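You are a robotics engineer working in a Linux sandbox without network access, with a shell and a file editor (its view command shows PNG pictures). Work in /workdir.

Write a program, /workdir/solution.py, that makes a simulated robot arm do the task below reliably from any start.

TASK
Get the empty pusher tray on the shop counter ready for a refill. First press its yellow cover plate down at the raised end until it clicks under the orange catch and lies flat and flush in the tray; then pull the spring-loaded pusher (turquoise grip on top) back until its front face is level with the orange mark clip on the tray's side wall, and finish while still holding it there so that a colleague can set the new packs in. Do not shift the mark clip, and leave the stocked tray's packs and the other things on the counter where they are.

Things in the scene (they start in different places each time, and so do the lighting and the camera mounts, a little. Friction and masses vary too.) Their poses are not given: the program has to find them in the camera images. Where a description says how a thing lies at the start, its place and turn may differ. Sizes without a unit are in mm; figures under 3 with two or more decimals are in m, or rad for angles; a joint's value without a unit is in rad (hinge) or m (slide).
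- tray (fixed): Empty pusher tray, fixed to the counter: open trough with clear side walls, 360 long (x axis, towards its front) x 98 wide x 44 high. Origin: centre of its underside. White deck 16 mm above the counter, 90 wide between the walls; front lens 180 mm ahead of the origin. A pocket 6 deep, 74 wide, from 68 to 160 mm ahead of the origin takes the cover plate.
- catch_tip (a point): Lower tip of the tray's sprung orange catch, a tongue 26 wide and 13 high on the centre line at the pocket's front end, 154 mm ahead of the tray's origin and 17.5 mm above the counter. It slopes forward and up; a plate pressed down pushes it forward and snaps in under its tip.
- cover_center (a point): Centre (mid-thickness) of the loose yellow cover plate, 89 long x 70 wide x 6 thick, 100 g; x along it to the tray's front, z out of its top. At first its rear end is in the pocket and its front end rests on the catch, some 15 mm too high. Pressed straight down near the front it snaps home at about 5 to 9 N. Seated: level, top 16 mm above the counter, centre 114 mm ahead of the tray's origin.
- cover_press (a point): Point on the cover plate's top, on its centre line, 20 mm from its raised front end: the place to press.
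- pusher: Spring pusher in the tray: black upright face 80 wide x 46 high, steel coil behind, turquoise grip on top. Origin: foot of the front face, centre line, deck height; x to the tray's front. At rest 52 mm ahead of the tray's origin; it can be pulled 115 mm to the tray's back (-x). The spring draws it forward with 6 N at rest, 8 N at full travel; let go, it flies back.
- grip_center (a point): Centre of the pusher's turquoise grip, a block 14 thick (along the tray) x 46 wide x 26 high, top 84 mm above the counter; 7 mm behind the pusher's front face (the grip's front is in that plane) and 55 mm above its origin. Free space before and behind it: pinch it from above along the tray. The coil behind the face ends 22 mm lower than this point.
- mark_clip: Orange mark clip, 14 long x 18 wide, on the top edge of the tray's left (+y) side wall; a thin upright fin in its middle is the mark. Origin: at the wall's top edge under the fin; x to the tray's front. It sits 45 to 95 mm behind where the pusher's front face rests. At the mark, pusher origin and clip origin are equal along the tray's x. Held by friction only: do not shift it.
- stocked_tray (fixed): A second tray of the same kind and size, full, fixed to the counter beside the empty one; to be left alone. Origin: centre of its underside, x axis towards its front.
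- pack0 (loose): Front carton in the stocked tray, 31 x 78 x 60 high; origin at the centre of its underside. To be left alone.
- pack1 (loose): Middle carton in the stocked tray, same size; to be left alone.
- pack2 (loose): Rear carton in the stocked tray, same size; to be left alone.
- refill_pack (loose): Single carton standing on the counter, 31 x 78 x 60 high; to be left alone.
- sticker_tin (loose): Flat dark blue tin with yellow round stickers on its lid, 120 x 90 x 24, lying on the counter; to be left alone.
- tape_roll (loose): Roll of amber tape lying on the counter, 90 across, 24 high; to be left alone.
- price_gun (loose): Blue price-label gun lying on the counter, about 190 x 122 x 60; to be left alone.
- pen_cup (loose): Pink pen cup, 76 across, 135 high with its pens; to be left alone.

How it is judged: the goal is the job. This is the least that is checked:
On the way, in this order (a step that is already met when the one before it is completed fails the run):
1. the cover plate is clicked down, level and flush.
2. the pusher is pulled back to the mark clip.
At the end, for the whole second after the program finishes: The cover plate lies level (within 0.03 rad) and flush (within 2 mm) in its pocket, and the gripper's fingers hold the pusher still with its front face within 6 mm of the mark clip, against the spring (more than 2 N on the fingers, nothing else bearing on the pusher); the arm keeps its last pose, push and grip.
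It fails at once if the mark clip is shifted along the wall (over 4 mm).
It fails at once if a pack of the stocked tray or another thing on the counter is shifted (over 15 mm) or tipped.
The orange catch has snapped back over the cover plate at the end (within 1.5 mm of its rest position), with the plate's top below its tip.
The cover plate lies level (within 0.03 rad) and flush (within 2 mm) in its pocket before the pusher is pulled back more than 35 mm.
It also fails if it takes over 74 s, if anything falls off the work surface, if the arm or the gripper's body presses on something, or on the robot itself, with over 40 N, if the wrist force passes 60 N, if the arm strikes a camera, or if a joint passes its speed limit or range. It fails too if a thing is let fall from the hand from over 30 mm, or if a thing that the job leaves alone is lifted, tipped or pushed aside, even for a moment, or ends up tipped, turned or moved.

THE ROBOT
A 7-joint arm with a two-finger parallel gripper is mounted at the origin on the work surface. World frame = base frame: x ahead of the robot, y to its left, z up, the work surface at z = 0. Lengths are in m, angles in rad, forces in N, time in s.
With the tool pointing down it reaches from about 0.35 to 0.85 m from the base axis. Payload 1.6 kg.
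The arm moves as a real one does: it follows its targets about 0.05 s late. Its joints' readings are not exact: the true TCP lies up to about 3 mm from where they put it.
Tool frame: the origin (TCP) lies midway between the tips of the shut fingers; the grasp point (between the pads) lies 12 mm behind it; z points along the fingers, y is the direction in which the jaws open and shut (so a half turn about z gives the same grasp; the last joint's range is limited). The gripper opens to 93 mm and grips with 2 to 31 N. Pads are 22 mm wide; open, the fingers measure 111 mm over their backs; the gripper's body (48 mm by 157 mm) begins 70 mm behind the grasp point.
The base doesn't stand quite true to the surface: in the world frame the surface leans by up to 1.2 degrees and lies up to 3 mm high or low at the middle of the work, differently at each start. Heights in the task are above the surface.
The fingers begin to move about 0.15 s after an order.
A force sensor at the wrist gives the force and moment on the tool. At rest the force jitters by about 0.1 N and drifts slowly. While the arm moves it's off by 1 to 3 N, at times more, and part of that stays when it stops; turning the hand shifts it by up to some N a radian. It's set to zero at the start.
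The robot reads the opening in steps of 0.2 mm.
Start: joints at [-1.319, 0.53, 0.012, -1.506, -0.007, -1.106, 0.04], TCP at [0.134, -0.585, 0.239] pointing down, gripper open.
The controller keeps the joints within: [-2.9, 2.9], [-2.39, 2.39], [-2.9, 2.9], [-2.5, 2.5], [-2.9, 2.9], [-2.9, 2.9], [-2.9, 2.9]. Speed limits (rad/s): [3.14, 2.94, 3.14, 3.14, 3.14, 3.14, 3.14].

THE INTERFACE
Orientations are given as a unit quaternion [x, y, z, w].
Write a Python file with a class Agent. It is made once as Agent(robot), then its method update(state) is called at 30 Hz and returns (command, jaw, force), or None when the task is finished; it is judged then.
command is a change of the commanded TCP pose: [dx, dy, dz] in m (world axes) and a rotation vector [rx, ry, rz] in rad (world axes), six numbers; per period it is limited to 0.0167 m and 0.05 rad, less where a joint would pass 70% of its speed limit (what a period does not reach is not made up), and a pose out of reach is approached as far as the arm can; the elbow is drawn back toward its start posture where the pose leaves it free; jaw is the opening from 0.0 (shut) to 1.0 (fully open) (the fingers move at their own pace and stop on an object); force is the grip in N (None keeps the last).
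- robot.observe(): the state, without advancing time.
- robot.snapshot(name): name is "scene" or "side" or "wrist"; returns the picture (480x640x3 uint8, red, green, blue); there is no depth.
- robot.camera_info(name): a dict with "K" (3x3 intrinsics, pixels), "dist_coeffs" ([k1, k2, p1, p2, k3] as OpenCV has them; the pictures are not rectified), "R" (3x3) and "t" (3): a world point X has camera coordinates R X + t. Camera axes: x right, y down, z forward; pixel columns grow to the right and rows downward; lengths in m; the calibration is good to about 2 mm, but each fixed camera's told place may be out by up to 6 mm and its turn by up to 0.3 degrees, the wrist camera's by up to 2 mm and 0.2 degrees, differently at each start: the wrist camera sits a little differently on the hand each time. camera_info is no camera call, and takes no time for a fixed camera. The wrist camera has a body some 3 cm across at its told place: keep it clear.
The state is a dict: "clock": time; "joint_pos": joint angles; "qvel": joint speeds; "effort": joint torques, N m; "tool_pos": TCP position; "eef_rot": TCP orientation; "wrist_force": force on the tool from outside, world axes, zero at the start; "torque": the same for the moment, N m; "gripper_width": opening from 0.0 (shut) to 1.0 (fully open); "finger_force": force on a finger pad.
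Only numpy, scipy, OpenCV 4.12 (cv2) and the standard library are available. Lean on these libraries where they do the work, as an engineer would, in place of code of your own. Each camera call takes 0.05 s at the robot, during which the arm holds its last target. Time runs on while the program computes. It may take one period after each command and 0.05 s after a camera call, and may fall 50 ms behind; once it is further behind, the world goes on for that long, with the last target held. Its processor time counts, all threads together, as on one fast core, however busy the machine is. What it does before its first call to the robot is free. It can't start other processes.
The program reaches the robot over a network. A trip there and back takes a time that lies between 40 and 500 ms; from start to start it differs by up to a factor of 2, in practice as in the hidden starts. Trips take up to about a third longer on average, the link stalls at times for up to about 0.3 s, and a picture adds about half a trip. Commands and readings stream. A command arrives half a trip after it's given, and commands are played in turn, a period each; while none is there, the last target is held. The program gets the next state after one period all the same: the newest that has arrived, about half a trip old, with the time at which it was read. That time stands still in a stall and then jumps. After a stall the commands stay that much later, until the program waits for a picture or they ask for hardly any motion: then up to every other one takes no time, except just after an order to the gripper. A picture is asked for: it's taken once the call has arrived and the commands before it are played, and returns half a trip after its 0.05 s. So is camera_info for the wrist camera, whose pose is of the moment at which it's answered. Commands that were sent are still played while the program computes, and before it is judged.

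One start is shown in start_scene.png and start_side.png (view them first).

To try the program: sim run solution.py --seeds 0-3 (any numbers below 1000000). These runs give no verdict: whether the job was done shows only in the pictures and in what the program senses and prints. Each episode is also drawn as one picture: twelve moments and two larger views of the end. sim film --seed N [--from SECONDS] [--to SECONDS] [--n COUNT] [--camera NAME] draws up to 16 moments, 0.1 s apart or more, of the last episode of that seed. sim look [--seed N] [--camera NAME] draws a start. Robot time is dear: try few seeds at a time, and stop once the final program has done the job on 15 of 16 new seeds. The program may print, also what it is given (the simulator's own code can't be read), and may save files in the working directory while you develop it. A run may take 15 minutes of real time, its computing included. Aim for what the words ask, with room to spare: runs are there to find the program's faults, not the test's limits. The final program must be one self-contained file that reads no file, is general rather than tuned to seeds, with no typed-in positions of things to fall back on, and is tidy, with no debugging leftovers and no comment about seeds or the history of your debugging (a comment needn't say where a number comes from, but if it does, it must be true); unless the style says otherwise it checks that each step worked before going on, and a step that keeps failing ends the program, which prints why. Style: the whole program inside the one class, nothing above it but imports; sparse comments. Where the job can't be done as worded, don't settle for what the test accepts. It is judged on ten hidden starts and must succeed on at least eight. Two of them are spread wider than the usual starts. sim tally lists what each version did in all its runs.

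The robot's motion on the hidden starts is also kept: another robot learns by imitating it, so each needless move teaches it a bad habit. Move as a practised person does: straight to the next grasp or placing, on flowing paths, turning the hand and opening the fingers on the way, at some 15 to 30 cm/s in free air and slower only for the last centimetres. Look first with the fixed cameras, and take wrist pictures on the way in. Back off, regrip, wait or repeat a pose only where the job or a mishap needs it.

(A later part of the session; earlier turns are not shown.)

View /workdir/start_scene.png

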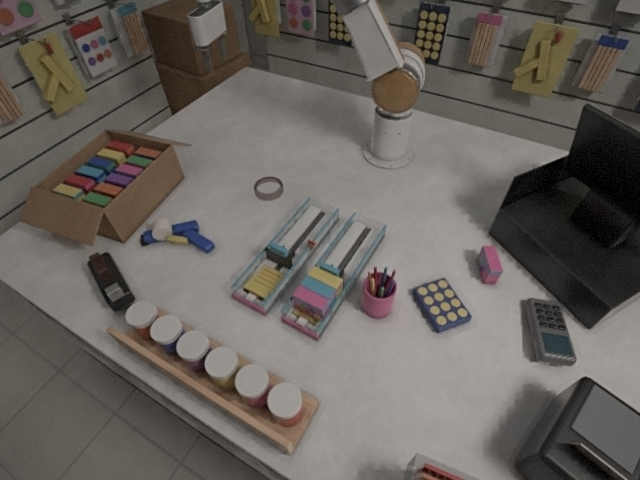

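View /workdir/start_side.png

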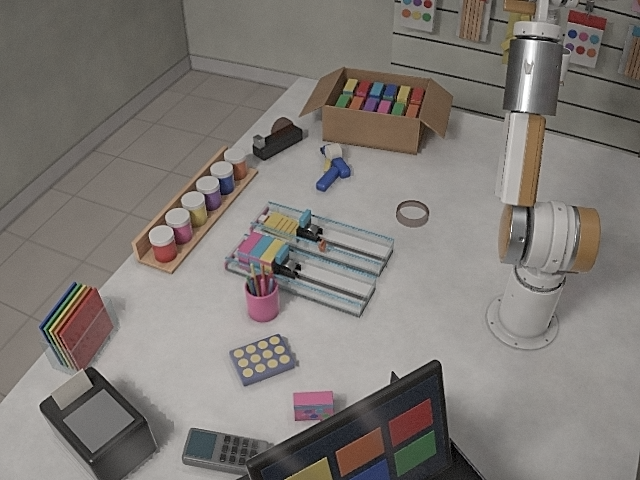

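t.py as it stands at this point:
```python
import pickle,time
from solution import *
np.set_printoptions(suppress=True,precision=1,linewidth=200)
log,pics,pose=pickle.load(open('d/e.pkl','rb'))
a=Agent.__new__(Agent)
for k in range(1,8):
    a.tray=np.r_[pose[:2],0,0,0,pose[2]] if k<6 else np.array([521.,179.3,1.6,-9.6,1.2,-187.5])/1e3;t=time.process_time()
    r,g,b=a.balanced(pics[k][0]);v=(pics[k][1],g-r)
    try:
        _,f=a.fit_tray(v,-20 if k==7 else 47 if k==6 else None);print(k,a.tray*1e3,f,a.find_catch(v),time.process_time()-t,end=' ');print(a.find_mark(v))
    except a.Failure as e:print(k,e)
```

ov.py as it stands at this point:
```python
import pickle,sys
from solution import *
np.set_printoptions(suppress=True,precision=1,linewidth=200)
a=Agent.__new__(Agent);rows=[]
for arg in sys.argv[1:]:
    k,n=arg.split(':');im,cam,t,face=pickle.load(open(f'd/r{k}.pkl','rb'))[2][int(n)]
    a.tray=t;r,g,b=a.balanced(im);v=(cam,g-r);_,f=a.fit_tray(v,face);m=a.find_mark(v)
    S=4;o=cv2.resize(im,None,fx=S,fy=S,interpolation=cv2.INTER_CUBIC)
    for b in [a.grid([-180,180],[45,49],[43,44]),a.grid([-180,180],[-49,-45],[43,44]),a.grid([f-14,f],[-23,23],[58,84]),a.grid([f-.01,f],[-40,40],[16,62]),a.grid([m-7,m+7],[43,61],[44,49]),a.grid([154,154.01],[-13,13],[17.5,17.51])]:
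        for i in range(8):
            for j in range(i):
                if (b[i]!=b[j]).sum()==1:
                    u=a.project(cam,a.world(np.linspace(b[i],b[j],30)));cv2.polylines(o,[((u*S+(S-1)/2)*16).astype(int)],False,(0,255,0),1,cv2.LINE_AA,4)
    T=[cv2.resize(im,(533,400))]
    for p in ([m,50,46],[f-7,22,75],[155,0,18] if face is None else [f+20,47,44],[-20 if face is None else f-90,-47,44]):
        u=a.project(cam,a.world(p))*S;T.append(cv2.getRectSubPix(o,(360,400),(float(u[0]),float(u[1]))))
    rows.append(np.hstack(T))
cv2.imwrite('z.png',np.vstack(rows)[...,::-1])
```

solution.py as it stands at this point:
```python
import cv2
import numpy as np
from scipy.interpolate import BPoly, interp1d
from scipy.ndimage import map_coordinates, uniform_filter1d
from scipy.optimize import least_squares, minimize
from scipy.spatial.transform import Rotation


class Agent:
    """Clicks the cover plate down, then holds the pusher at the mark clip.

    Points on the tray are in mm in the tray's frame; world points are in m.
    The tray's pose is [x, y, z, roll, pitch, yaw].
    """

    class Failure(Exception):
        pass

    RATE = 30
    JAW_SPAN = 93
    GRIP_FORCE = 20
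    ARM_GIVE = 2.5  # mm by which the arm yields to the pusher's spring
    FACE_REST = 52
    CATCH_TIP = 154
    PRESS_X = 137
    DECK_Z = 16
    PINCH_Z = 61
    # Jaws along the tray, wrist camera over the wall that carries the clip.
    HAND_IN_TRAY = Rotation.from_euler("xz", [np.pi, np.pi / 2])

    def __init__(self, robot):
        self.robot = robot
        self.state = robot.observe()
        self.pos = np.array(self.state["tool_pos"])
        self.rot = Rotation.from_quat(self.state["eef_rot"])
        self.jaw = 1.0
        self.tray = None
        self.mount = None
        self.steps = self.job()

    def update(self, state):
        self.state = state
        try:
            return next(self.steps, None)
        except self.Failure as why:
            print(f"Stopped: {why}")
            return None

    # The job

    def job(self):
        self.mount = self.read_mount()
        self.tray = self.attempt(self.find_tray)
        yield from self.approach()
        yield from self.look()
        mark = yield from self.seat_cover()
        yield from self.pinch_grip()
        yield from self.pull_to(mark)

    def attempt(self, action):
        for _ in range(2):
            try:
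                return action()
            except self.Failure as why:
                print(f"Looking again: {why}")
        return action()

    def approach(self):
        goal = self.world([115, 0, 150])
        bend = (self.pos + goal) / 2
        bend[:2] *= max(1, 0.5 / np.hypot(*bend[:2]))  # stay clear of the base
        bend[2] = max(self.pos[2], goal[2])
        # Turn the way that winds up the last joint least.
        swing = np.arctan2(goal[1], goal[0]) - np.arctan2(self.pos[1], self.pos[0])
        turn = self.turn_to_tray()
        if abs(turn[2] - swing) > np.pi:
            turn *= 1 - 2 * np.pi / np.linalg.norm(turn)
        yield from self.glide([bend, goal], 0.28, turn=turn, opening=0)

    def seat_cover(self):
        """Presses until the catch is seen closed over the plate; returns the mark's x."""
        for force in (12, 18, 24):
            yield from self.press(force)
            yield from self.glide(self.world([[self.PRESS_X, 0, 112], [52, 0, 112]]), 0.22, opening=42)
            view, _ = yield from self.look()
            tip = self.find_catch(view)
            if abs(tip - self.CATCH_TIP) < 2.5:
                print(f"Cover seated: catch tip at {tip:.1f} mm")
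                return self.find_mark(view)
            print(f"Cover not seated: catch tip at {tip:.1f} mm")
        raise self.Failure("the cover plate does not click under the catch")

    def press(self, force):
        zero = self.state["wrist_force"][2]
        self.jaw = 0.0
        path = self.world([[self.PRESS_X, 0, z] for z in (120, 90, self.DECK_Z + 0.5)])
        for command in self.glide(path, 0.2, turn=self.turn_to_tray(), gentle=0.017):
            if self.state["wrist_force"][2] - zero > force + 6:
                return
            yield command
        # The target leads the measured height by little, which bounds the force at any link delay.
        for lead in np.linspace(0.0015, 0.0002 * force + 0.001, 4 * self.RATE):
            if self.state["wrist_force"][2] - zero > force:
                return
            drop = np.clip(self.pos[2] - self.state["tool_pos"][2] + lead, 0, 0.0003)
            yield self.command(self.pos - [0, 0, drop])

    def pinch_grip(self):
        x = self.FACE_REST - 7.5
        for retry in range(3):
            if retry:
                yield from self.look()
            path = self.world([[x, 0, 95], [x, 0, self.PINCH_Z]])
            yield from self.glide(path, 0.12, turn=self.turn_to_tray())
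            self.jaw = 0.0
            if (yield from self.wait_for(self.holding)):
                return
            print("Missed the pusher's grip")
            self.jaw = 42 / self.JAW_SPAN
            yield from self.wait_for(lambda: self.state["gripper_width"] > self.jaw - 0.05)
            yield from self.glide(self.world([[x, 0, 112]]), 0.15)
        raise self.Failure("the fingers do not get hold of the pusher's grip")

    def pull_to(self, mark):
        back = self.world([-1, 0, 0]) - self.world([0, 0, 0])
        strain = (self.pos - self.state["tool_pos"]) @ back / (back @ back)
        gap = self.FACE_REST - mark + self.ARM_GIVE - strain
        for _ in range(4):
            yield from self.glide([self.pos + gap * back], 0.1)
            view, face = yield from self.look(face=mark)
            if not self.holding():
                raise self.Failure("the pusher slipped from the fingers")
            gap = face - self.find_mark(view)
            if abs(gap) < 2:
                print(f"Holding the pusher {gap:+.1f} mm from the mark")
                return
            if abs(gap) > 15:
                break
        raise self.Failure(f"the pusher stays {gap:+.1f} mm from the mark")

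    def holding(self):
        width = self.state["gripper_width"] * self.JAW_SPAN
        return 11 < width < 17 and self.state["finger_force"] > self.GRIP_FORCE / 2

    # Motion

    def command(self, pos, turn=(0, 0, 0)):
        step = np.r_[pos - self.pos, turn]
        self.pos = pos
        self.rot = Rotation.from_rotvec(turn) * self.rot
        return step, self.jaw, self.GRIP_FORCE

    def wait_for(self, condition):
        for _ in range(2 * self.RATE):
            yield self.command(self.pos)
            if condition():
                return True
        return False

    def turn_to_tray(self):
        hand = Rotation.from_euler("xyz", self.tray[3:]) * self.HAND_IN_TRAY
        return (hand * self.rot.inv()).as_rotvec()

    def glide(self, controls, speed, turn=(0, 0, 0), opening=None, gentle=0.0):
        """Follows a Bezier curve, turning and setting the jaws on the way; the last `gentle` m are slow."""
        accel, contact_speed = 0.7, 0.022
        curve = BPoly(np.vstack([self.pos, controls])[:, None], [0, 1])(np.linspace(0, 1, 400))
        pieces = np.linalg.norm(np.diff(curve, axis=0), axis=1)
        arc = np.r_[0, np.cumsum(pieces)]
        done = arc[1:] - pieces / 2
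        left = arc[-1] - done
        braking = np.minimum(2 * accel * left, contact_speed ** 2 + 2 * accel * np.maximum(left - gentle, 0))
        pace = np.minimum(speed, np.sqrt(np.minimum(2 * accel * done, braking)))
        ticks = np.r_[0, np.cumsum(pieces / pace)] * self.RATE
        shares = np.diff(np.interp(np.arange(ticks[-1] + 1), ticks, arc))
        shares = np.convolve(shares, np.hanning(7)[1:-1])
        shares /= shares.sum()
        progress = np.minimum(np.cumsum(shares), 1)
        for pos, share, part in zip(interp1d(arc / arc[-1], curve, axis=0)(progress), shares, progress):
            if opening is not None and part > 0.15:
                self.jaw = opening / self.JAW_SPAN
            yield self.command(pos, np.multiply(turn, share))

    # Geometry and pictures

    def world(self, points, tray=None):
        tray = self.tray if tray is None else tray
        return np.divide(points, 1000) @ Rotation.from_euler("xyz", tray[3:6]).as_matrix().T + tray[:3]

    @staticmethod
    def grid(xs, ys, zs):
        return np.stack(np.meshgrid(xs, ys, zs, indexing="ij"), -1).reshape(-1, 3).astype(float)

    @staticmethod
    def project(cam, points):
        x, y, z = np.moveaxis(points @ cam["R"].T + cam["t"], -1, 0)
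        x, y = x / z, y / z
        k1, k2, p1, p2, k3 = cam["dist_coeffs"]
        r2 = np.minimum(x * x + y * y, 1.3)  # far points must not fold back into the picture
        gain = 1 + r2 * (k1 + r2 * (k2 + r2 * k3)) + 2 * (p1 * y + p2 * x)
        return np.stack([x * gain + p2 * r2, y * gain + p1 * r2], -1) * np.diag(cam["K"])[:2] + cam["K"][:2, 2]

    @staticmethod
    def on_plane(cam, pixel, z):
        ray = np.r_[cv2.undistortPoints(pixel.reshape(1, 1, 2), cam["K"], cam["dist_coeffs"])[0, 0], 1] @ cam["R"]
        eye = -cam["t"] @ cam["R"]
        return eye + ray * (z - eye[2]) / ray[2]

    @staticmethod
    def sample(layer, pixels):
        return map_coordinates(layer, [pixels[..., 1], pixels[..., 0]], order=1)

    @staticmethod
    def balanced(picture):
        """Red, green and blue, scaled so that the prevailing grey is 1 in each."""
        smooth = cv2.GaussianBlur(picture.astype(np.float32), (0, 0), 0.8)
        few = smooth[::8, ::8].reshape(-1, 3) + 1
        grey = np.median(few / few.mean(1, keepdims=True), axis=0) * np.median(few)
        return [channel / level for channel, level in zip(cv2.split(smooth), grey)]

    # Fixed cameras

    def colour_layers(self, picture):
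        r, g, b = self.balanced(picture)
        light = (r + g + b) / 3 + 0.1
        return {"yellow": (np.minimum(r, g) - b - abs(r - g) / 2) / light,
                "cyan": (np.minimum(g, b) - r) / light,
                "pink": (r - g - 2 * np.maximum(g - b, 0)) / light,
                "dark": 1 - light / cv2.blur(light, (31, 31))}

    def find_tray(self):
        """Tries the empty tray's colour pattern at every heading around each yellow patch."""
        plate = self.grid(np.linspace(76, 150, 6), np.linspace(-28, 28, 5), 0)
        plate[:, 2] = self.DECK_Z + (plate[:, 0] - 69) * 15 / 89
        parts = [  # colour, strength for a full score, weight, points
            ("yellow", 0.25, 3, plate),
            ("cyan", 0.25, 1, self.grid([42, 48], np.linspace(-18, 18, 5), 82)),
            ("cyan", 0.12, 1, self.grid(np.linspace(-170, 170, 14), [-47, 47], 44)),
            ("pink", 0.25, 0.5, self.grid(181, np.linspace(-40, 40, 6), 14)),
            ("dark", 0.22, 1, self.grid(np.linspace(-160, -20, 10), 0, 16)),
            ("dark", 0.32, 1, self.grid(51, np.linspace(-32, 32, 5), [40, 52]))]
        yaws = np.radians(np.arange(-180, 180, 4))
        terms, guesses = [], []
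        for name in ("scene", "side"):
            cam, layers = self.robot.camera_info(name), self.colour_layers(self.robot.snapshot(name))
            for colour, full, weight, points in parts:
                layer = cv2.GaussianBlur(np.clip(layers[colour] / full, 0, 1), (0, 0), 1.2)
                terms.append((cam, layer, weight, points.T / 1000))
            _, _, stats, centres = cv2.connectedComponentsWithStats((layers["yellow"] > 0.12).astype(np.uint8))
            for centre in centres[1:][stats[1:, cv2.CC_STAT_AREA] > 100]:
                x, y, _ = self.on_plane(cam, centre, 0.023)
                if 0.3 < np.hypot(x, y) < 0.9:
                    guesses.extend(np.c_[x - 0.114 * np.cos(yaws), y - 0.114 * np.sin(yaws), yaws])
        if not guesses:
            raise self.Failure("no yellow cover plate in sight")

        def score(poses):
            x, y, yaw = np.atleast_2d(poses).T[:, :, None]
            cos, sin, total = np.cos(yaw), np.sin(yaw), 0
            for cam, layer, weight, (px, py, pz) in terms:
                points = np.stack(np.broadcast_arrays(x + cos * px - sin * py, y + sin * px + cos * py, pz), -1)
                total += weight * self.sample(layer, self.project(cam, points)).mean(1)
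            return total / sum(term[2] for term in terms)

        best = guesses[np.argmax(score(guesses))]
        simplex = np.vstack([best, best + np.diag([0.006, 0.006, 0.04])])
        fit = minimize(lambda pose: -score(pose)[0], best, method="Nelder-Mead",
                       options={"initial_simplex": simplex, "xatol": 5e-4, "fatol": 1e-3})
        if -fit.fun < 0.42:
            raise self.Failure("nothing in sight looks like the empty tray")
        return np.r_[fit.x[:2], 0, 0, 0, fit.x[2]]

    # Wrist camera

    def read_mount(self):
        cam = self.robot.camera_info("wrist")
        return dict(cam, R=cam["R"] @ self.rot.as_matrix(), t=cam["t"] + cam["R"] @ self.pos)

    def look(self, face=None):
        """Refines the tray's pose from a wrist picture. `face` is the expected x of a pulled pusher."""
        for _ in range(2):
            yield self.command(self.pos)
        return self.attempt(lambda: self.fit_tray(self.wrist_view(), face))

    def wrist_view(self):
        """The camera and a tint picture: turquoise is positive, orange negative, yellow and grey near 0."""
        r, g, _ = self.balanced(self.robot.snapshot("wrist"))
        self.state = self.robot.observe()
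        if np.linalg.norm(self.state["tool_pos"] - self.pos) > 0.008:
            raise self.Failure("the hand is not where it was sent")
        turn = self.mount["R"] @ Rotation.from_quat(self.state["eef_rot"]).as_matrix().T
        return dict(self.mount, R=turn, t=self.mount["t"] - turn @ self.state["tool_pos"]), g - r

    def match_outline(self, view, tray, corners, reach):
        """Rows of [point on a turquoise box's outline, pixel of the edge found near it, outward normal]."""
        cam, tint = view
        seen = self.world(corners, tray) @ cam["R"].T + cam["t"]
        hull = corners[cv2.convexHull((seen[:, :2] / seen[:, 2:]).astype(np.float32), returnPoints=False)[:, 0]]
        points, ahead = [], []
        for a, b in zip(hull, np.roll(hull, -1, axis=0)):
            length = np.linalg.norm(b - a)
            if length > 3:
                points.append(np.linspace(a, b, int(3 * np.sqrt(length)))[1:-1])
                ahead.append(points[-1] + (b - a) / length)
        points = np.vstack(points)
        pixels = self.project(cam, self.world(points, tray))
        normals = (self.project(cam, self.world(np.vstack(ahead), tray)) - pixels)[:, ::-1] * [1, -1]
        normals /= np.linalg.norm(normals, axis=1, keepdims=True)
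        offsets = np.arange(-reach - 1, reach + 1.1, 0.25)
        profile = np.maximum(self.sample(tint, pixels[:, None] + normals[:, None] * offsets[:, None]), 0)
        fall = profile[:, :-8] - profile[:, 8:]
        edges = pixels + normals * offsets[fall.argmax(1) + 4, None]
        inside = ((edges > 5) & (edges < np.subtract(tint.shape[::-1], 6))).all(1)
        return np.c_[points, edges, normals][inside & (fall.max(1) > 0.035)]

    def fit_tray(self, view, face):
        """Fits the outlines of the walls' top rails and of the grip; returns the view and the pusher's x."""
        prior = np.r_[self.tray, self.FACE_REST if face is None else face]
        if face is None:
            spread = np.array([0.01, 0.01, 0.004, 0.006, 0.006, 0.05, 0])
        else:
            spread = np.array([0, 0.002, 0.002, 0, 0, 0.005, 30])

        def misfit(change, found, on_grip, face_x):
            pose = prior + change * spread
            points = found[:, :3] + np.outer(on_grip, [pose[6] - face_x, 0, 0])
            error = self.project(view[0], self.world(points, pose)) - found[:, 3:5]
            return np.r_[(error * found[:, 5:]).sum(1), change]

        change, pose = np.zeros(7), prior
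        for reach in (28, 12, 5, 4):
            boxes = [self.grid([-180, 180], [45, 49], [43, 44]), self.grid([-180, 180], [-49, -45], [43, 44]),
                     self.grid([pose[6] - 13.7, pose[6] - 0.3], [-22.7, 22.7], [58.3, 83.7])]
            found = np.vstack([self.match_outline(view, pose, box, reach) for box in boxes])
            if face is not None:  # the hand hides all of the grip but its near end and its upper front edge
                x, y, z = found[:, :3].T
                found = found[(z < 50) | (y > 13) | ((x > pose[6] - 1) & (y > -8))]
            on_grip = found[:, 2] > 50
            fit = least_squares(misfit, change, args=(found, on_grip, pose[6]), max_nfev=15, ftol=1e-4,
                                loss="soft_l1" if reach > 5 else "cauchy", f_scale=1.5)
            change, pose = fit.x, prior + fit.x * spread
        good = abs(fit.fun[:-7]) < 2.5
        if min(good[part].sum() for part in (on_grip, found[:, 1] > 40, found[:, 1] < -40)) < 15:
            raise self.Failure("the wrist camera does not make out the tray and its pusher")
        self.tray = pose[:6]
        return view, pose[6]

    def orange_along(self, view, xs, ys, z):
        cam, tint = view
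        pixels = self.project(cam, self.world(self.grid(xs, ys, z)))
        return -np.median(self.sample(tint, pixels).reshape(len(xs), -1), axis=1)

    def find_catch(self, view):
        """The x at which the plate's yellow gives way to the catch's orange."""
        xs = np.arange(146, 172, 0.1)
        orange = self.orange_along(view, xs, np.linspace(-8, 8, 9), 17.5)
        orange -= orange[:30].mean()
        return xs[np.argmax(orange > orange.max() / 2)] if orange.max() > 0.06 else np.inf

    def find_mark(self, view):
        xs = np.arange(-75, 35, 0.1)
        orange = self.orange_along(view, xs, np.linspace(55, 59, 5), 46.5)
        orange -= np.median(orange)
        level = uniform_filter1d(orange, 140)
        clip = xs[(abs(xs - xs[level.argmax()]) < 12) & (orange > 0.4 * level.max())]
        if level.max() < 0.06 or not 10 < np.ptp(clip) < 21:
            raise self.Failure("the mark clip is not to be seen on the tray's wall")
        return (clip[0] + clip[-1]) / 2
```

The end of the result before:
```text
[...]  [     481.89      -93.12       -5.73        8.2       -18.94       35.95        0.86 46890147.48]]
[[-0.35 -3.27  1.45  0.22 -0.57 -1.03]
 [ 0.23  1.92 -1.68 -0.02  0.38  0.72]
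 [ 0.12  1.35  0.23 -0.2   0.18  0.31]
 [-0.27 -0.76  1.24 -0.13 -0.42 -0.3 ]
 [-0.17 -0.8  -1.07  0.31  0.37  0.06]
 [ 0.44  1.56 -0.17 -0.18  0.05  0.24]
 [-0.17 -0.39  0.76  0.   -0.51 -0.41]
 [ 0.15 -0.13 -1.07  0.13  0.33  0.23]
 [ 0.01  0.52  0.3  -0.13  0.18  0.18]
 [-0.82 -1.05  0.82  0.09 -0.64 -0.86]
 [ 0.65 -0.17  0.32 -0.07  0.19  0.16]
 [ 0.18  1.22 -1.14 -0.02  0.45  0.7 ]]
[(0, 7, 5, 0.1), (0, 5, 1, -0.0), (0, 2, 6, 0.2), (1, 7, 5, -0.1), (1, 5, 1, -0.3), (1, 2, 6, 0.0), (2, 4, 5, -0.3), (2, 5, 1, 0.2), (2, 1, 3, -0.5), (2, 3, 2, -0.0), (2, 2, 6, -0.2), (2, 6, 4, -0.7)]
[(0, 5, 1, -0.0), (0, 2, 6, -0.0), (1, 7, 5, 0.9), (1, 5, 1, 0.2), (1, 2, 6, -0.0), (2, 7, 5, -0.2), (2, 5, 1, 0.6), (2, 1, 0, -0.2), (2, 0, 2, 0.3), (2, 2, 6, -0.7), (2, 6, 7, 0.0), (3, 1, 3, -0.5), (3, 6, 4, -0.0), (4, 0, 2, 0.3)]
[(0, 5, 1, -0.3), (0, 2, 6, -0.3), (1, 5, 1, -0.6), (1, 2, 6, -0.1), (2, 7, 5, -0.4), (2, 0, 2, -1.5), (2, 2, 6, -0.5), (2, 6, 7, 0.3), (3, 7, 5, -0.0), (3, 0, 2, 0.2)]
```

```bash
cd /workdir; python3 - <<'E'
s=open('solution.py').read()
def R(a,b):
    global s
    assert s.count(a)==1,a
    s=s.replace(a,b)
R('''            boxes = [self.grid([-180, 180], [45, 49], [43, 44]), self.grid([-180, 180], [-49, -45], [43, 44]),
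                     self.grid([pose[6] - 13.7, pose[6] - 0.3], [-22.7, 22.7], [58.3, 83.7])]
''','''            boxes = [self.grid([-180, 180], [44.9 * side, 49.3 * side], [44, 45.1]) for side in (1, -1)]
            # The grip's rounded edges make it look a little smaller than it is.
            boxes.append(self.grid([pose[6] - 13.2, pose[6] - 0.8], [-22.2, 22.2], [58.8, 83.2]))
''')
R("(x > pose[6] - 1)","(x > pose[6] - 1.5)")
R("[115, 0, 150]","[108, 0, 150]")
R('''            view, _ = yield from self.look()
            tip = self.find_catch(view)
''','''            _, mark, tip = yield from self.look()
''')
R("                return self.find_mark(view)\n","                return mark\n")
R("view, face = yield from self.look(face=mark)","face, mark, _ = yield from self.look(face=mark)")
R("face - self.find_mark(view)","face - mark")
R('''        """Refines the tray's pose from a wrist picture. `face` is the expected x of a pulled pusher."""
        for _ in range(2):
            yield self.command(self.pos)
        return self.attempt(lambda: self.fit_tray(self.wrist_view(), face))
''','''        """Refines the tray's pose and returns the x of the pusher's face, the mark and the catch's tip.

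        `face` is the expected x of the pusher's face when it is held.
        """
        def measure():
            view = self.wrist_view()
            return self.fit_tray(view, face), self.find_mark(view), self.find_catch(view)

        for _ in range(2):
            yield self.command(self.pos)
        return self.attempt(measure)
''')
R('''        """The camera and a tint picture: turquoise is positive, orange negative, yellow and grey near 0."""
        r, g, _ =''','''        """The camera's calibration, and how turquoise and how orange each pixel is."""
        r, g, b =''')
R('''        return dict(self.mount, R=turn, t=self.mount["t"] - turn @ self.state["tool_pos"]), g - r
''','''        cam = dict(self.mount, R=turn, t=self.mount["t"] - turn @ self.state["tool_pos"])
        return cam, g - r, (r - g - 3 * np.maximum(b - g, 0)).clip(0) / (r + g + 0.2)
''')
R('''        cam, tint = view
        seen''','''        cam, tint, _ = view
        seen''')
R("returns the view and the pusher's x","returns the pusher face's x")
R("return view, pose[6]","return pose[6]")
R('''        cam, tint = view
        pixels''','''        cam, _, orange = view
        pixels''')
R("return -np.median(self.sample(tint,","return np.median(self.sample(orange,")
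R("np.linspace(55, 59, 5), 46.5","np.linspace(54, 58, 5), 51")
R("if orange.max() > 0.06","if orange.max() > 0.03")
R("(orange > 0.4 * level.max())","(orange > level.max() / 2)")
R("level.max() < 0.06","level.max() < 0.03")
R("(12, 18, 24)","(11, 16, 21)")
R('''        for lead in np.linspace(0.0015, 0.0002 * force + 0.001, 4 * self.RATE):
            if self.state["wrist_force"][2] - zero > force:
                return
            drop = np.clip(self.pos[2] - self.state["tool_pos"][2] + lead, 0, 0.0003)
            yield self.command(self.pos - [0, 0, drop])
''','''        for lead in np.linspace(0.0018, 0.005, 4 * self.RATE):
            slack = self.pos[2] - self.state["tool_pos"][2] + lead
            if self.state["wrist_force"][2] - zero > (force if slack > 0 else force + 6):
                return
            yield self.command(self.pos - [0, 0, np.clip(slack, 0, 0.0003)])
''')
open('solution.py','w').write(s)
s=open('wrap.txt').read();R("o[1],m","o,m");open('wrap.txt','w').write(s)
E
cat solution.py wrap.txt > dev.py; sed -i 's/v=(cam,g-r);_,f=/v=(cam,g-r,(r-g-3*np.maximum(b-g,0)).clip(0)\/(r+g+.2));f=/; s/\[43,61\],\[44,49\]/[42,60],[49.3,52.4]/; s/\[43,44\]/[44,45]/g' ov.py; sim run dev.py --seeds 3-8 | grep -v drawn
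```

```text
seed 3: ran (11.12 s)
  peaks (forces smoothed over 0.04 s; joint_speed as a share of its limit): {'wrist_N': 10.11, 'joint_speed': 0.21}
  printed:
    3.9 fit [481.2 -93.8  -5.3   6.9 -19.5  33.7] d [-0.5 -2.7 -5.3] face 52.0 mark 2.1 catch 159.6 off [-0.8 -1.3  0.4]
    5.9 floor err 0.3 lead 0.4
    7.3 fit [481.9 -92.4  -6.7   9.5 -17.6  37.1] d [ 0.7  1.4 -1.4] face 52.0 mark 0.9 catch 154.3 off [-0.1  0.  -0.7]
    Cover seated: catch tip at 154.3 mm
    9.8 fit [481.9 -92.5  -5.5   9.5 -17.6  36.5] d [ 0.  -0.1  1.2] face 1.4 mark 1.1 catch inf off [2.9 0.1 0.8]
    Holding the pusher +0.2 mm from the mark
    id 93757 endF [7.  0.5 0.1] w 13.9 |q|max [1.3 0.8 0.5 2.  0.3 1.1 1.8]
seed 4: ran (12.25 s)
  peaks (forces smoothed over 0.04 s; joint_speed as a share of its limit): {'wrist_N': 16.45, 'joint_speed': 0.16}
  printed:
    4.9 fit [ 438.5  218.3    0.1   -3.3    9.3 -164.5] d [ 4.  -0.1  0.1] face 52.0 mark -19.1 catch 160.1 off [ 0.  -1.8  0.5]
    6.8 floor err 1.4 lead 1.2
    8.3 fit [ 437.9  218.2   -1.5   -6.    12.3 -163. ] d [-0.6 -0.1 -1.6] face 52.0 mark -19.7 catch 154.7 off [ 0.  -0.9 -0.6]
    Cover seated: catch tip at 154.7 mm
    10.9 fit [ 437.9  219.2   -1.4   -6.    12.3 -162.4] d [0.  1.  0.1] face -19.9 mark -19.8 catch inf off [2.1 0.  0.9]
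    Holding the pusher -0.1 mm from the mark
    id 92666 endF [ 7.3 -1.5 -2.8] w 13.9 |q|max [1.3 0.8 0.4 2.  0.3 1.1 0.9]
seed 5: ran (11.87 s)
  peaks (forces smoothed over 0.04 s; joint_speed as a share of its limit): {'wrist_N': 16.49, 'joint_speed': 0.21}
  printed:
    4.1 fit [ 486.8 -146.5   -7.3   25.    -0.9  -84.6] d [-0.3 -0.5 -7.3] face 52.0 mark -42.1 catch 159.7 off [-0.4 -0.7  0.6]
    6.0 floor err 1.6 lead 1.1
    7.5 fit [ 486.5 -146.9   -8.6   24.8    1.4  -82.9] d [-0.3 -0.5 -1.4] face 52.0 mark -42.8 catch 154.2 off [-0.1  0.  -0.7]
    Cover seated: catch tip at 154.2 mm
    10.5 fit [ 486.5 -147.2   -7.5   24.8    1.4  -83.6] d [ 0.  -0.3  1.2] face -41.5 mark -43.0 catch inf off [ 3.6 -0.4  1. ]
    Holding the pusher +1.5 mm from the mark
    id 48488 endF [ 8.4 -1.3  0.8] w 13.9 |q|max [1.3 0.9 0.5 2.  0.3 1.1 1.8]
seed 6: ran (12.43 s, 0.05 s of it while the program computed)
  peaks (forces smoothed over 0.04 s; joint_speed as a share of its limit): {'wrist_N': 20.54, 'joint_speed': 0.16}
  printed:
    4.6 fit [444.5  52.4   3.1   6.5  13.9 -47.9] d [-3.7  2.1  3.1] face 52.0 mark 1.9 catch 159.8 off [-0.4 -1.3  0.4]
    7.0 floor err -1.0 lead 2.1
    8.5 fit [444.6  52.5   2.2   3.3  17.1 -46.5] d [ 0.   0.1 -0.9] face 52.0 mark 0.9 catch 154.4 off [-0.1 -0.3 -0.8]
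    Cover seated: catch tip at 154.4 mm
    11.0 fit [444.6  52.9   2.6   3.3  17.1 -46.2] d [0.  0.4 0.5] face 1.6 mark 1.1 catch inf off [2.9 0.1 0.7]
    Holding the pusher +0.5 mm from the mark
    id 80236 endF [ 7.2 -1.7 -0.8] w 13.9 |q|max [1.3 0.8 0.5 2.1 0.3 1.1 1.4]
seed 7: ran (12.76 s)
  peaks (forces smoothed over 0.04 s; joint_speed as a share of its limit): {'wrist_N': 18.62, 'joint_speed': 0.23}
  printed:
    4.3 fit [ 473.4 -189.    -4.2   21.4   -8.5 -106. ] d [ 1.3 -6.3 -4.2] face 52.0 mark -15.3 catch 159.9 off [-0.5 -0.5  0.5]
    6.7 floor err 0.3 lead 2.3
    8.4 fit [ 473.3 -188.6   -5.5   19.6   -8.7 -103.9] d [-0.1  0.4 -1.3] face 52.0 mark -16.4 catch 154.6 off [-0.1 -0.1 -0.7]
    Cover seated: catch tip at 154.6 mm
    11.3 fit [ 473.3 -188.6   -4.6   19.6   -8.7 -104.5] d [ 0.  -0.   0.9] face -16.8 mark -16.6 catch inf off [ 2.5 -0.2  0.9]
    Holding the pusher -0.2 mm from the mark
    id 28204 endF [ 7.2 -0.4 -0.1] w 13.9 |q|max [1.3 0.8 0.5 2.  0.3 1.1 1.8]
seed 8: ran (13.17 s, 0.06 s of it while the program computed)
  peaks (forces smoothed over 0.04 s; joint_speed as a share of its limit): {'wrist_N': 14.59, 'joint_speed': 0.18}
  printed:
    5.0 fit [531.9 182.9  -1.5   4.4   5.6 116. ] d [-2.6  3.8 -1.5] face 52.0 mark -15.6 catch 159.7 off [ 0.  -2.2  0.5]
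    7.5 floor err -0.9 lead 2.3
    9.0 fit [532.1 183.4  -4.2   2.2   6.3 117.4] d [ 0.2  0.4 -2.7] face 52.0 mark -17.0 catch 154.2 off [-0.  -0.3 -0.8]
    Cover seated: catch tip at 154.2 mm
    11.7 fit [532.1 183.8  -3.1   2.2   6.3 117.9] d [0.  0.4 1.1] face -17.8 mark -17.0 catch inf off [2.2 0.3 0.7]
    Holding the pusher -0.8 mm from the mark
    id 82605 endF [  6.1  -0.3 -11.7] w 13.9 |q|max [1.3 0.9 0.5 2.  0.3 1.1 1.3]
6 run
```

```bash
cd /workdir; python3 ov.py 48488:1 48488:2 82605:2 92666:2; cat > tr.py <<'E'
import pickle,sys,numpy as np
np.set_printoptions(suppress=True,precision=1,linewidth=200)
log=pickle.load(open(f'd/r{sys.argv[1]}.pkl','rb'))[0]
for i in range(int(sys.argv[2]),len(log),3):
    st,p,j,ph=log[i];print('%.2f'%st['clock'],ph,'v %.0f'%(np.linalg.norm(p-log[i-1][1])*3e4),p*1e3,st['tool_pos']*1e3,st['wrist_force'],'%.0f'%(st['gripper_width']*93))
E
python3 tr.py 82605 110
```

View /workdir/z.png

```text
4.30 go v 74 [640.3 189.8 150.6] [599.4 102.7 167.6] [ 2.9  2.2 -0.2] 0
4.39 go v 13 [641.6 192.6 150. ] [610.8 125.3 163.1] [2.3 3.8 0.2] 0
4.50 go v 0 [641.7 192.7 150. ] [623.5 151.4 157.7] [2.8 2.7 0.2] 0
5.11 press v 22 [642.4 192.8 149.2] [641.6 191.4 150.6] [ 2.1  3.2 -0.1] 0
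5.22 press v 88 [646.3 193.7 144.1] [641.5 192.3 150.7] [2.6 3.2 0. ] 0
5.32 press v 158 [653.6 195.2 132.9] [641.9 193.1 150.6] [2.  3.1 0.1] 0
5.41 press v 198 [661.  196.8 115.6] [645.2 192.6 148.4] [2.  2.6 0.7] 0
5.52 press v 200 [665.4 197.8  96.2] [652.5 194.3 138.6] [2.4 2.5 0.2] 0
5.61 press v 200 [667.4 198.3  76.3] [659.3 196.8 123.6] [2.5 2.3 0.6] 0
5.72 press v 190 [668.  198.5  56.7] [664.9 198.2 100.4] [ 2.4  3.2 -0.7] 0
5.82 press v 131 [668.2 198.6  41.4] [667.1 198.3  79.6] [ 2.9  3.7 -0. ] 0
5.92 press v 61 [668.2 198.7  33. ] [668.6 198.6  60.6] [2.3 2.8 0.7] 0
6.01 press v 23 [668.2 198.7  29.9] [668.3 198.5  44.4] [ 2.7  3.3 -0.1] 0
6.11 press v 22 [668.1 198.7  27.7] [667.3 198.4  32.6] [ 2.2  2.6 -0.2] 0
6.21 press v 22 [668.1 198.7  25.5] [666.9 198.4  28.6] [ 2.1  3.  -0.3] 0
6.32 press v 22 [668.1 198.7  23.3] [667.9 198.7  28.8] [2.7 3.6 0.1] 0
6.41 press v 22 [668.1 198.7  21.1] [668.7 198.8  28. ] [2.5 3.1 0.3] 0
6.51 press v 22 [668.1 198.7  18.9] [668.5 198.7  25.3] [2.7 2.7 0.1] 0
6.61 press v 22 [668.1 198.7  16.7] [668.5 198.7  22.6] [1.8 3.  4.5] 0
6.71 press v 16 [668.1 198.7  14.7] [668.7 198.7  20.6] [1.9 2.9 5. ] 0
6.81 press v 1 [668.1 198.7  14.2] [668.8 198.8  18.3] [2.2 2.8 0. ] 0
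6.90 press v 9 [668.1 198.7  13.9] [668.3 198.7  15.6] [3.5 3.4 1.2] 0
7.01 press v 9 [668.1 198.7  13. ] [667.6 198.6  13.5] [2.4 3.5 0. ] 0
7.11 press v 9 [668.1 198.7  12.1] [667.3 198.6  13.4] [2.4 3.4 0.1] 0
7.21 press v 3 [668.1 198.7  11.4] [667.9 198.7  13.5] [2.2 3.2 0.1] 0
7.31 press v 6 [668.1 198.7  10.7] [668.1 198.7  12.9] [0.4 3.5 7.5] 0
7.41 press v 1 [668.1 198.7  10.6] [668.3 198.7  12.9] [-0.7  2.7  9.5] 0
7.52 after v 9 [668.1 198.7  10.9] [668.5 198.8  12.8] [-1.4  2.7 13.2] 0
7.61 after v 66 [668.1 198.7  15.4] [668.7 198.8  12.8] [-1.3  2.8 12.6] 0
7.72 after v 136 [667.6 198.6  26.6] [668.7 198.8  12.9] [-0.7  2.9 11. ] 0
7.81 after v 201 [665.2 198.3  44.6] [668.6 198.8  13.1] [ 2.8  3.3 -0.1] 0
7.91 after v 220 [659.1 197.5  65.4] [666.2 198.3  18.4] [ 2.6  2.9 -1.3] 0
8.00 after v 220 [648.1 196.1  84.3] [665.2 198.2  32.5] [ 2.5  3.6 -0.5] 0
8.11 after v 220 [631.6 194.1  98.6] [663.2 198.1  57.6] [2.2 4.  0.4] 2
8.22 after v 203 [612.2 191.8 106.7] [654.5 197.2  81.4] [2.  2.2 0.9] 28
8.31 after v 140 [596.3 189.9 109.6] [641.1 195.5  96.9] [3.2 3.2 1.1] 40
8.42 after v 70 [587.1 188.9 110.2] [620.7 192.9 108.7] [2.2 3.5 0.1] 42
8.51 after v 11 [584.3 188.5 110.2] [604.7 191.1 113.2] [1.8 3.5 0.2] 42
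8.61 after v 0 [584.2 188.5 110.2] [591.1 189.5 114.4] [2.1 3.5 0.9] 42
8.99 after v 7 [584.1 188.5 110. ] [584.2 188.2 109.4] [2.6 3.5 0.1] 42
9.10 after v 62 [582.8 188.5 106.1] [584.2 188.2 109.4] [ 2.7  3.3 -0. ] 42
9.18 after v 114 [580.3 188.5  96.4] [584.2 188.4 109.5] [2.6 3.3 0. ] 42
9.29 after v 120 [578.3 188.5  84.6] [584.7 189.  109.3] [2.7 3.5 0.6] 42
9.40 after v 120 [577.2 188.5  72.7] [583.3 188.9 103. ] [3.3 3.2 0.6] 42
9.49 after v 93 [576.7 188.5  62. ] [579.6 188.6  91.2] [ 1.4  4.1 -0. ] 42
9.59 after v 28 [576.7 188.5  57.1] [577.  188.4  77.4] [2.3 3.9 0.5] 42
9.69 after v 0 [576.7 188.5  56.6] [576.1 188.4  65.2] [ 2.5  3.1 -0.5] 42
9.79 after v 0 [576.7 188.5  56.6] [575.9 188.3  57.6] [2.7 3.  0.3] 42
9.89 after v 0 [576.7 188.5  56.6] [575.9 188.3  55. ] [ 2.4  3.3 -0.3] 42
10.00 after v 0 [576.7 188.5  56.6] [575.9 188.2  55.8] [ 2.3  3.2 -0.2] 42
10.09 after v 0 [576.7 188.5  56.6] [576.2 188.3  56.5] [2.  3.4 0.1] 39
10.18 after v 0 [576.7 188.5  56.6] [576.8 188.5  56.9] [ 8.2  3.2 -5.3] 17
10.30 after v 21 [575.7 188.4  56.6] [578.2 188.6  57. ] [ 8.   3.5 -6.8] 14
10.40 after v 81 [569.6 187.7  56.6] [578.3 188.7  57. ] [ 7.9  3.3 -6.9] 14
10.49 after v 100 [559.9 186.5  56.7] [578.3 188.7  57. ] [ 8.5  3.5 -7.4] 14
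10.60 after v 100 [550.  185.4  56.7] [577.3 188.6  57. ] [ 9.9  3.5 -1.7] 14
10.69 after v 100 [540.  184.2  56.8] [570.9 187.8  57. ] [ 9.7  4.4 -2.6] 14
10.80 after v 100 [530.1 183.   56.8] [558.8 186.4  57.2] [ 9.6  3.8 -6.9] 14
10.89 after v 100 [520.2 181.8  56.9] [549.4 185.3  57.3] [ 9.7  3.3 -7.4] 14
11.00 after v 80 [511.2 180.8  57. ] [538.8 184.1  57.4] [10.1  4.  -6.9] 14
11.02 after v 20 [507.2 180.3  57. ] [537.2 183.9  57.4] [10.5  3.9 -7.2] 14
11.02 after v 0 [506.9 180.3  57. ] [537.2 183.9  57.4] [10.5  3.9 -7.2] 14
```

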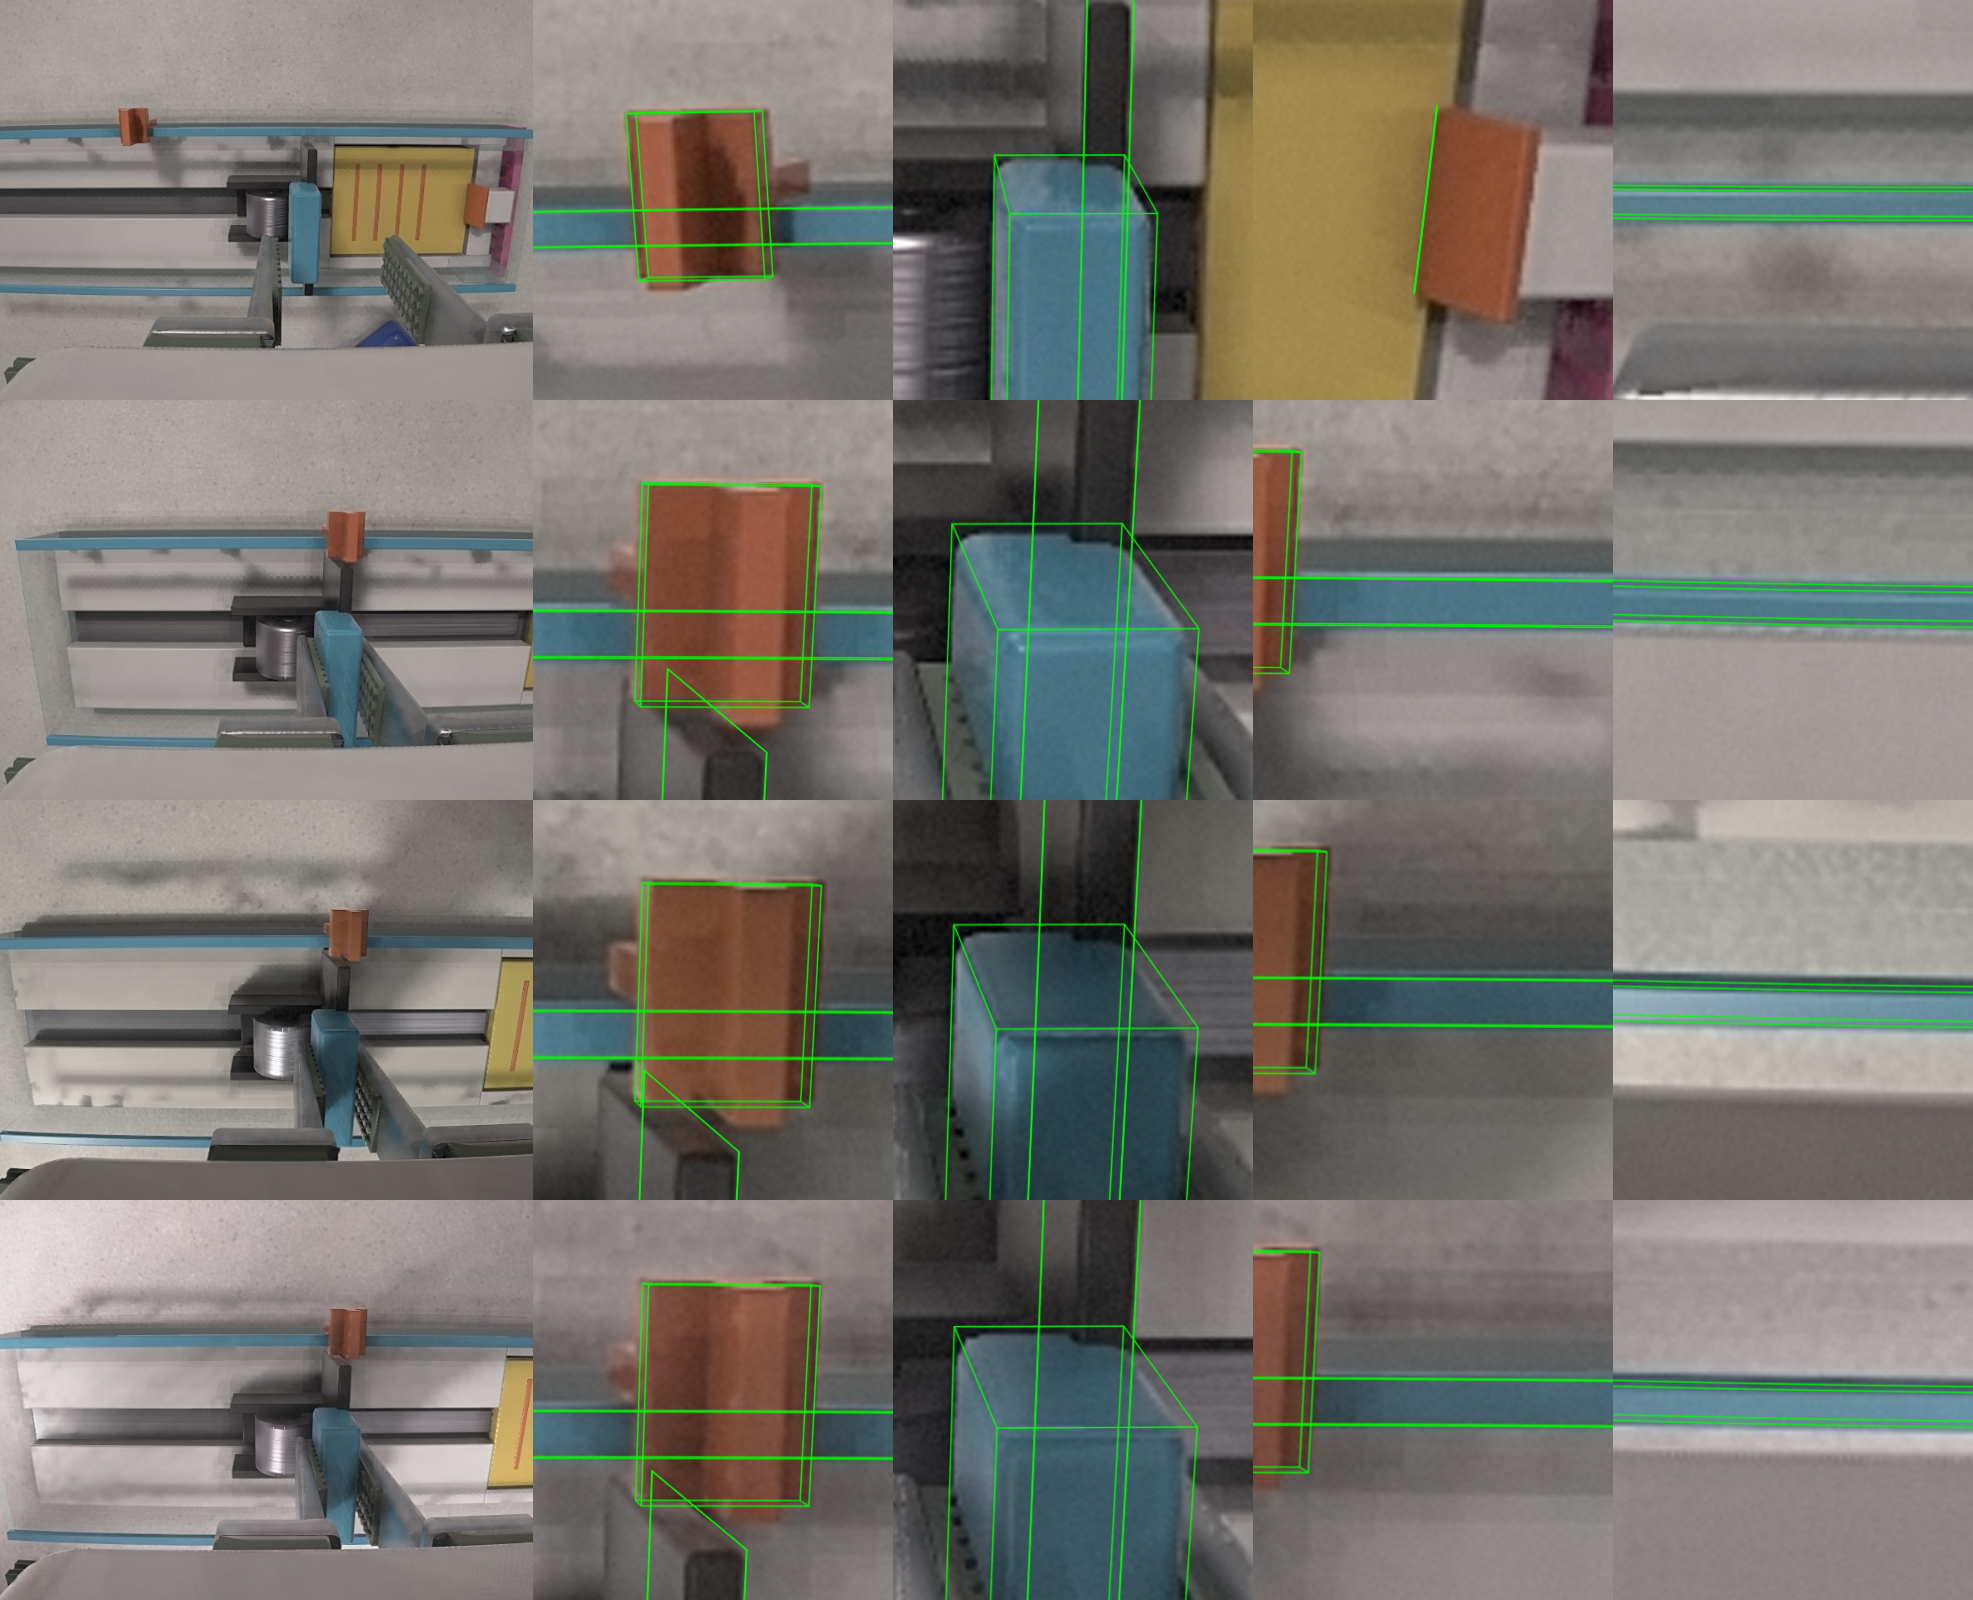

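```bash
cd /workdir; sed -i 's/accel, contact_speed = 0.7/accel, contact_speed = 0.55/; s/PINCH_Z = 61/PINCH_Z = 62/' solution.py
cat > t.py <<'E'
import pickle,glob
src=open('solution.py').read().replace("        self.tray = pose[:6]\n","        self.tray = pose[:6]; self.cnt=[int(good[p].sum()) for p in (on_grip, found[:, 1] > 40, found[:, 1] < -40)]\n");exec(src)
np.set_printoptions(suppress=True,precision=1,linewidth=200)
a=Agent.__new__(Agent);rg=np.random.default_rng(0)
for f in sorted(glob.glob('d/r*.pkl')):
    for n,(im,cam,t,face) in enumerate(pickle.load(open(f,'rb'))[2][:3]):
        O=[];bad=0
        for k in range(9):
            a.tray=t+(k>0)*rg.uniform(-1,1,6)*([.008,.008,.003,0,0,.04] if n==0 else [.002,.002,.002,0,0,.005])
            r,g,b=a.balanced(im if k==0 else (im*rg.uniform(.85,1.15,3)*rg.uniform(.5,1.3)+rg.normal(0,4,im.shape)).clip(0,255));v=(cam,g-r,(r-g-3*np.maximum(b-g,0)).clip(0)/(r+g+.2))
            try:
                fx=a.fit_tray(v,face if face is None or k==0 else face+rg.uniform(-5,5));O.append(np.r_[a.world([137,0,16])*1e3*(face is None),fx-a.find_mark(v),min(a.find_catch(v),200)])
                if k==0:c=a.cnt
            except a.Failure as e:bad+=1;print(e)
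        print(f,n,c,bad,abs(np.array(O)-O[0]).max(0))
E
python3 t.py
sed 's/path = self.world(\[\[x, 0, 95\], \[x, 0, self.PINCH_Z\]\])/path = self.world([[x, 0, 95], [x, 0, self.PINCH_Z if retry else 92]])/' solution.py > inj.py; sim run inj.py --seeds 9
```

```text
d/r28204.pkl 0 [64, 80, 81] 0 [0.3 0.2 0.6 0.2 0.4]
d/r28204.pkl 1 [67, 82, 81] 0 [0.3 0.3 0.9 0.4 0.6]
d/r28204.pkl 2 [33, 62, 35] 0 [0.  0.  0.  0.3 0. ]
d/r36036.pkl 0 [64, 76, 77] 0 [0.5 0.2 0.7 0.3 0.7]
d/r36036.pkl 1 [74, 85, 82] 0 [0.2 0.3 0.7 0.2 0.6]
d/r36036.pkl 2 [32, 62, 35] 0 [0.  0.  0.  0.1 0. ]
d/r48488.pkl 0 [53, 80, 82] 0 [0.7 0.4 0.5 1.3 0.8]
d/r48488.pkl 1 [74, 83, 81] 0 [0.2 0.2 0.4 0.2 0.4]
d/r48488.pkl 2 [35, 64, 32] 0 [0.  0.  0.  0.3 0. ]
d/r62452.pkl 0 [55, 78, 81] 0 [0.3 0.4 0.5 1.1 0.4]
d/r62452.pkl 1 [74, 82, 83] 0 [0.2 0.2 0.4 0.3 0.4]
d/r62452.pkl 2 [32, 64, 31] 0 [0.  0.  0.  0.4 0. ]
d/r80236.pkl 0 [55, 80, 77] 0 [0.3 0.3 0.7 0.2 0.4]
d/r80236.pkl 1 [74, 84, 84] 0 [0.3 0.3 0.6 0.3 0.4]
d/r80236.pkl 2 [31, 64, 35] 0 [0.  0.  0.  0.2 0. ]
d/r82605.pkl 0 [51, 78, 81] 0 [ 1.5  7.4 15.4 10.6  3.4]
d/r82605.pkl 1 [74, 82, 81] 0 [0.2 0.2 0.4 0.3 0.4]
d/r82605.pkl 2 [34, 64, 36] 0 [0.  0.  0.  0.2 0. ]
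the mark clip is not to be seen on the tray's wall
d/r87836.pkl 0 [58, 76, 76] 1 [0.2 0.3 0.6 0.2 0.1]
d/r87836.pkl 1 [74, 84, 83] 0 [0.2 0.2 0.4 0.3 0.4]
d/r87836.pkl 2 [33, 62, 36] 0 [0.  0.  0.  0.1 0. ]
d/r92666.pkl 0 [60, 80, 79] 0 [ 2.2  7.8 17.1  9.9  5.7]
d/r92666.pkl 1 [74, 85, 84] 0 [0.3 0.2 0.3 0.3 0.3]
d/r92666.pkl 2 [32, 63, 38] 0 [0.  0.  0.  0.2 0. ]
d/r93757.pkl 0 [61, 82, 83] 0 [0.2 0.3 0.5 0.5 0.4]
d/r93757.pkl 1 [61, 84, 83] 0 [0.1 0.2 0.4 0.1 0.2]
d/r93757.pkl 2 [34, 62, 35] 0 [0.  0.  0.  0.2 0. ]
seed 9: ran (17.17 s)
  peaks (forces smoothed over 0.04 s; joint_speed as a share of its limit): {'wrist_N': 10.27, 'joint_speed': 0.2}
  printed:
    Cover seated: catch tip at 154.1 mm
    Missed the pusher's grip
    Holding the pusher -0.2 mm from the mark
seed 9 drawn, picture: /workdir/pics/film_28_9.png
1 run
```

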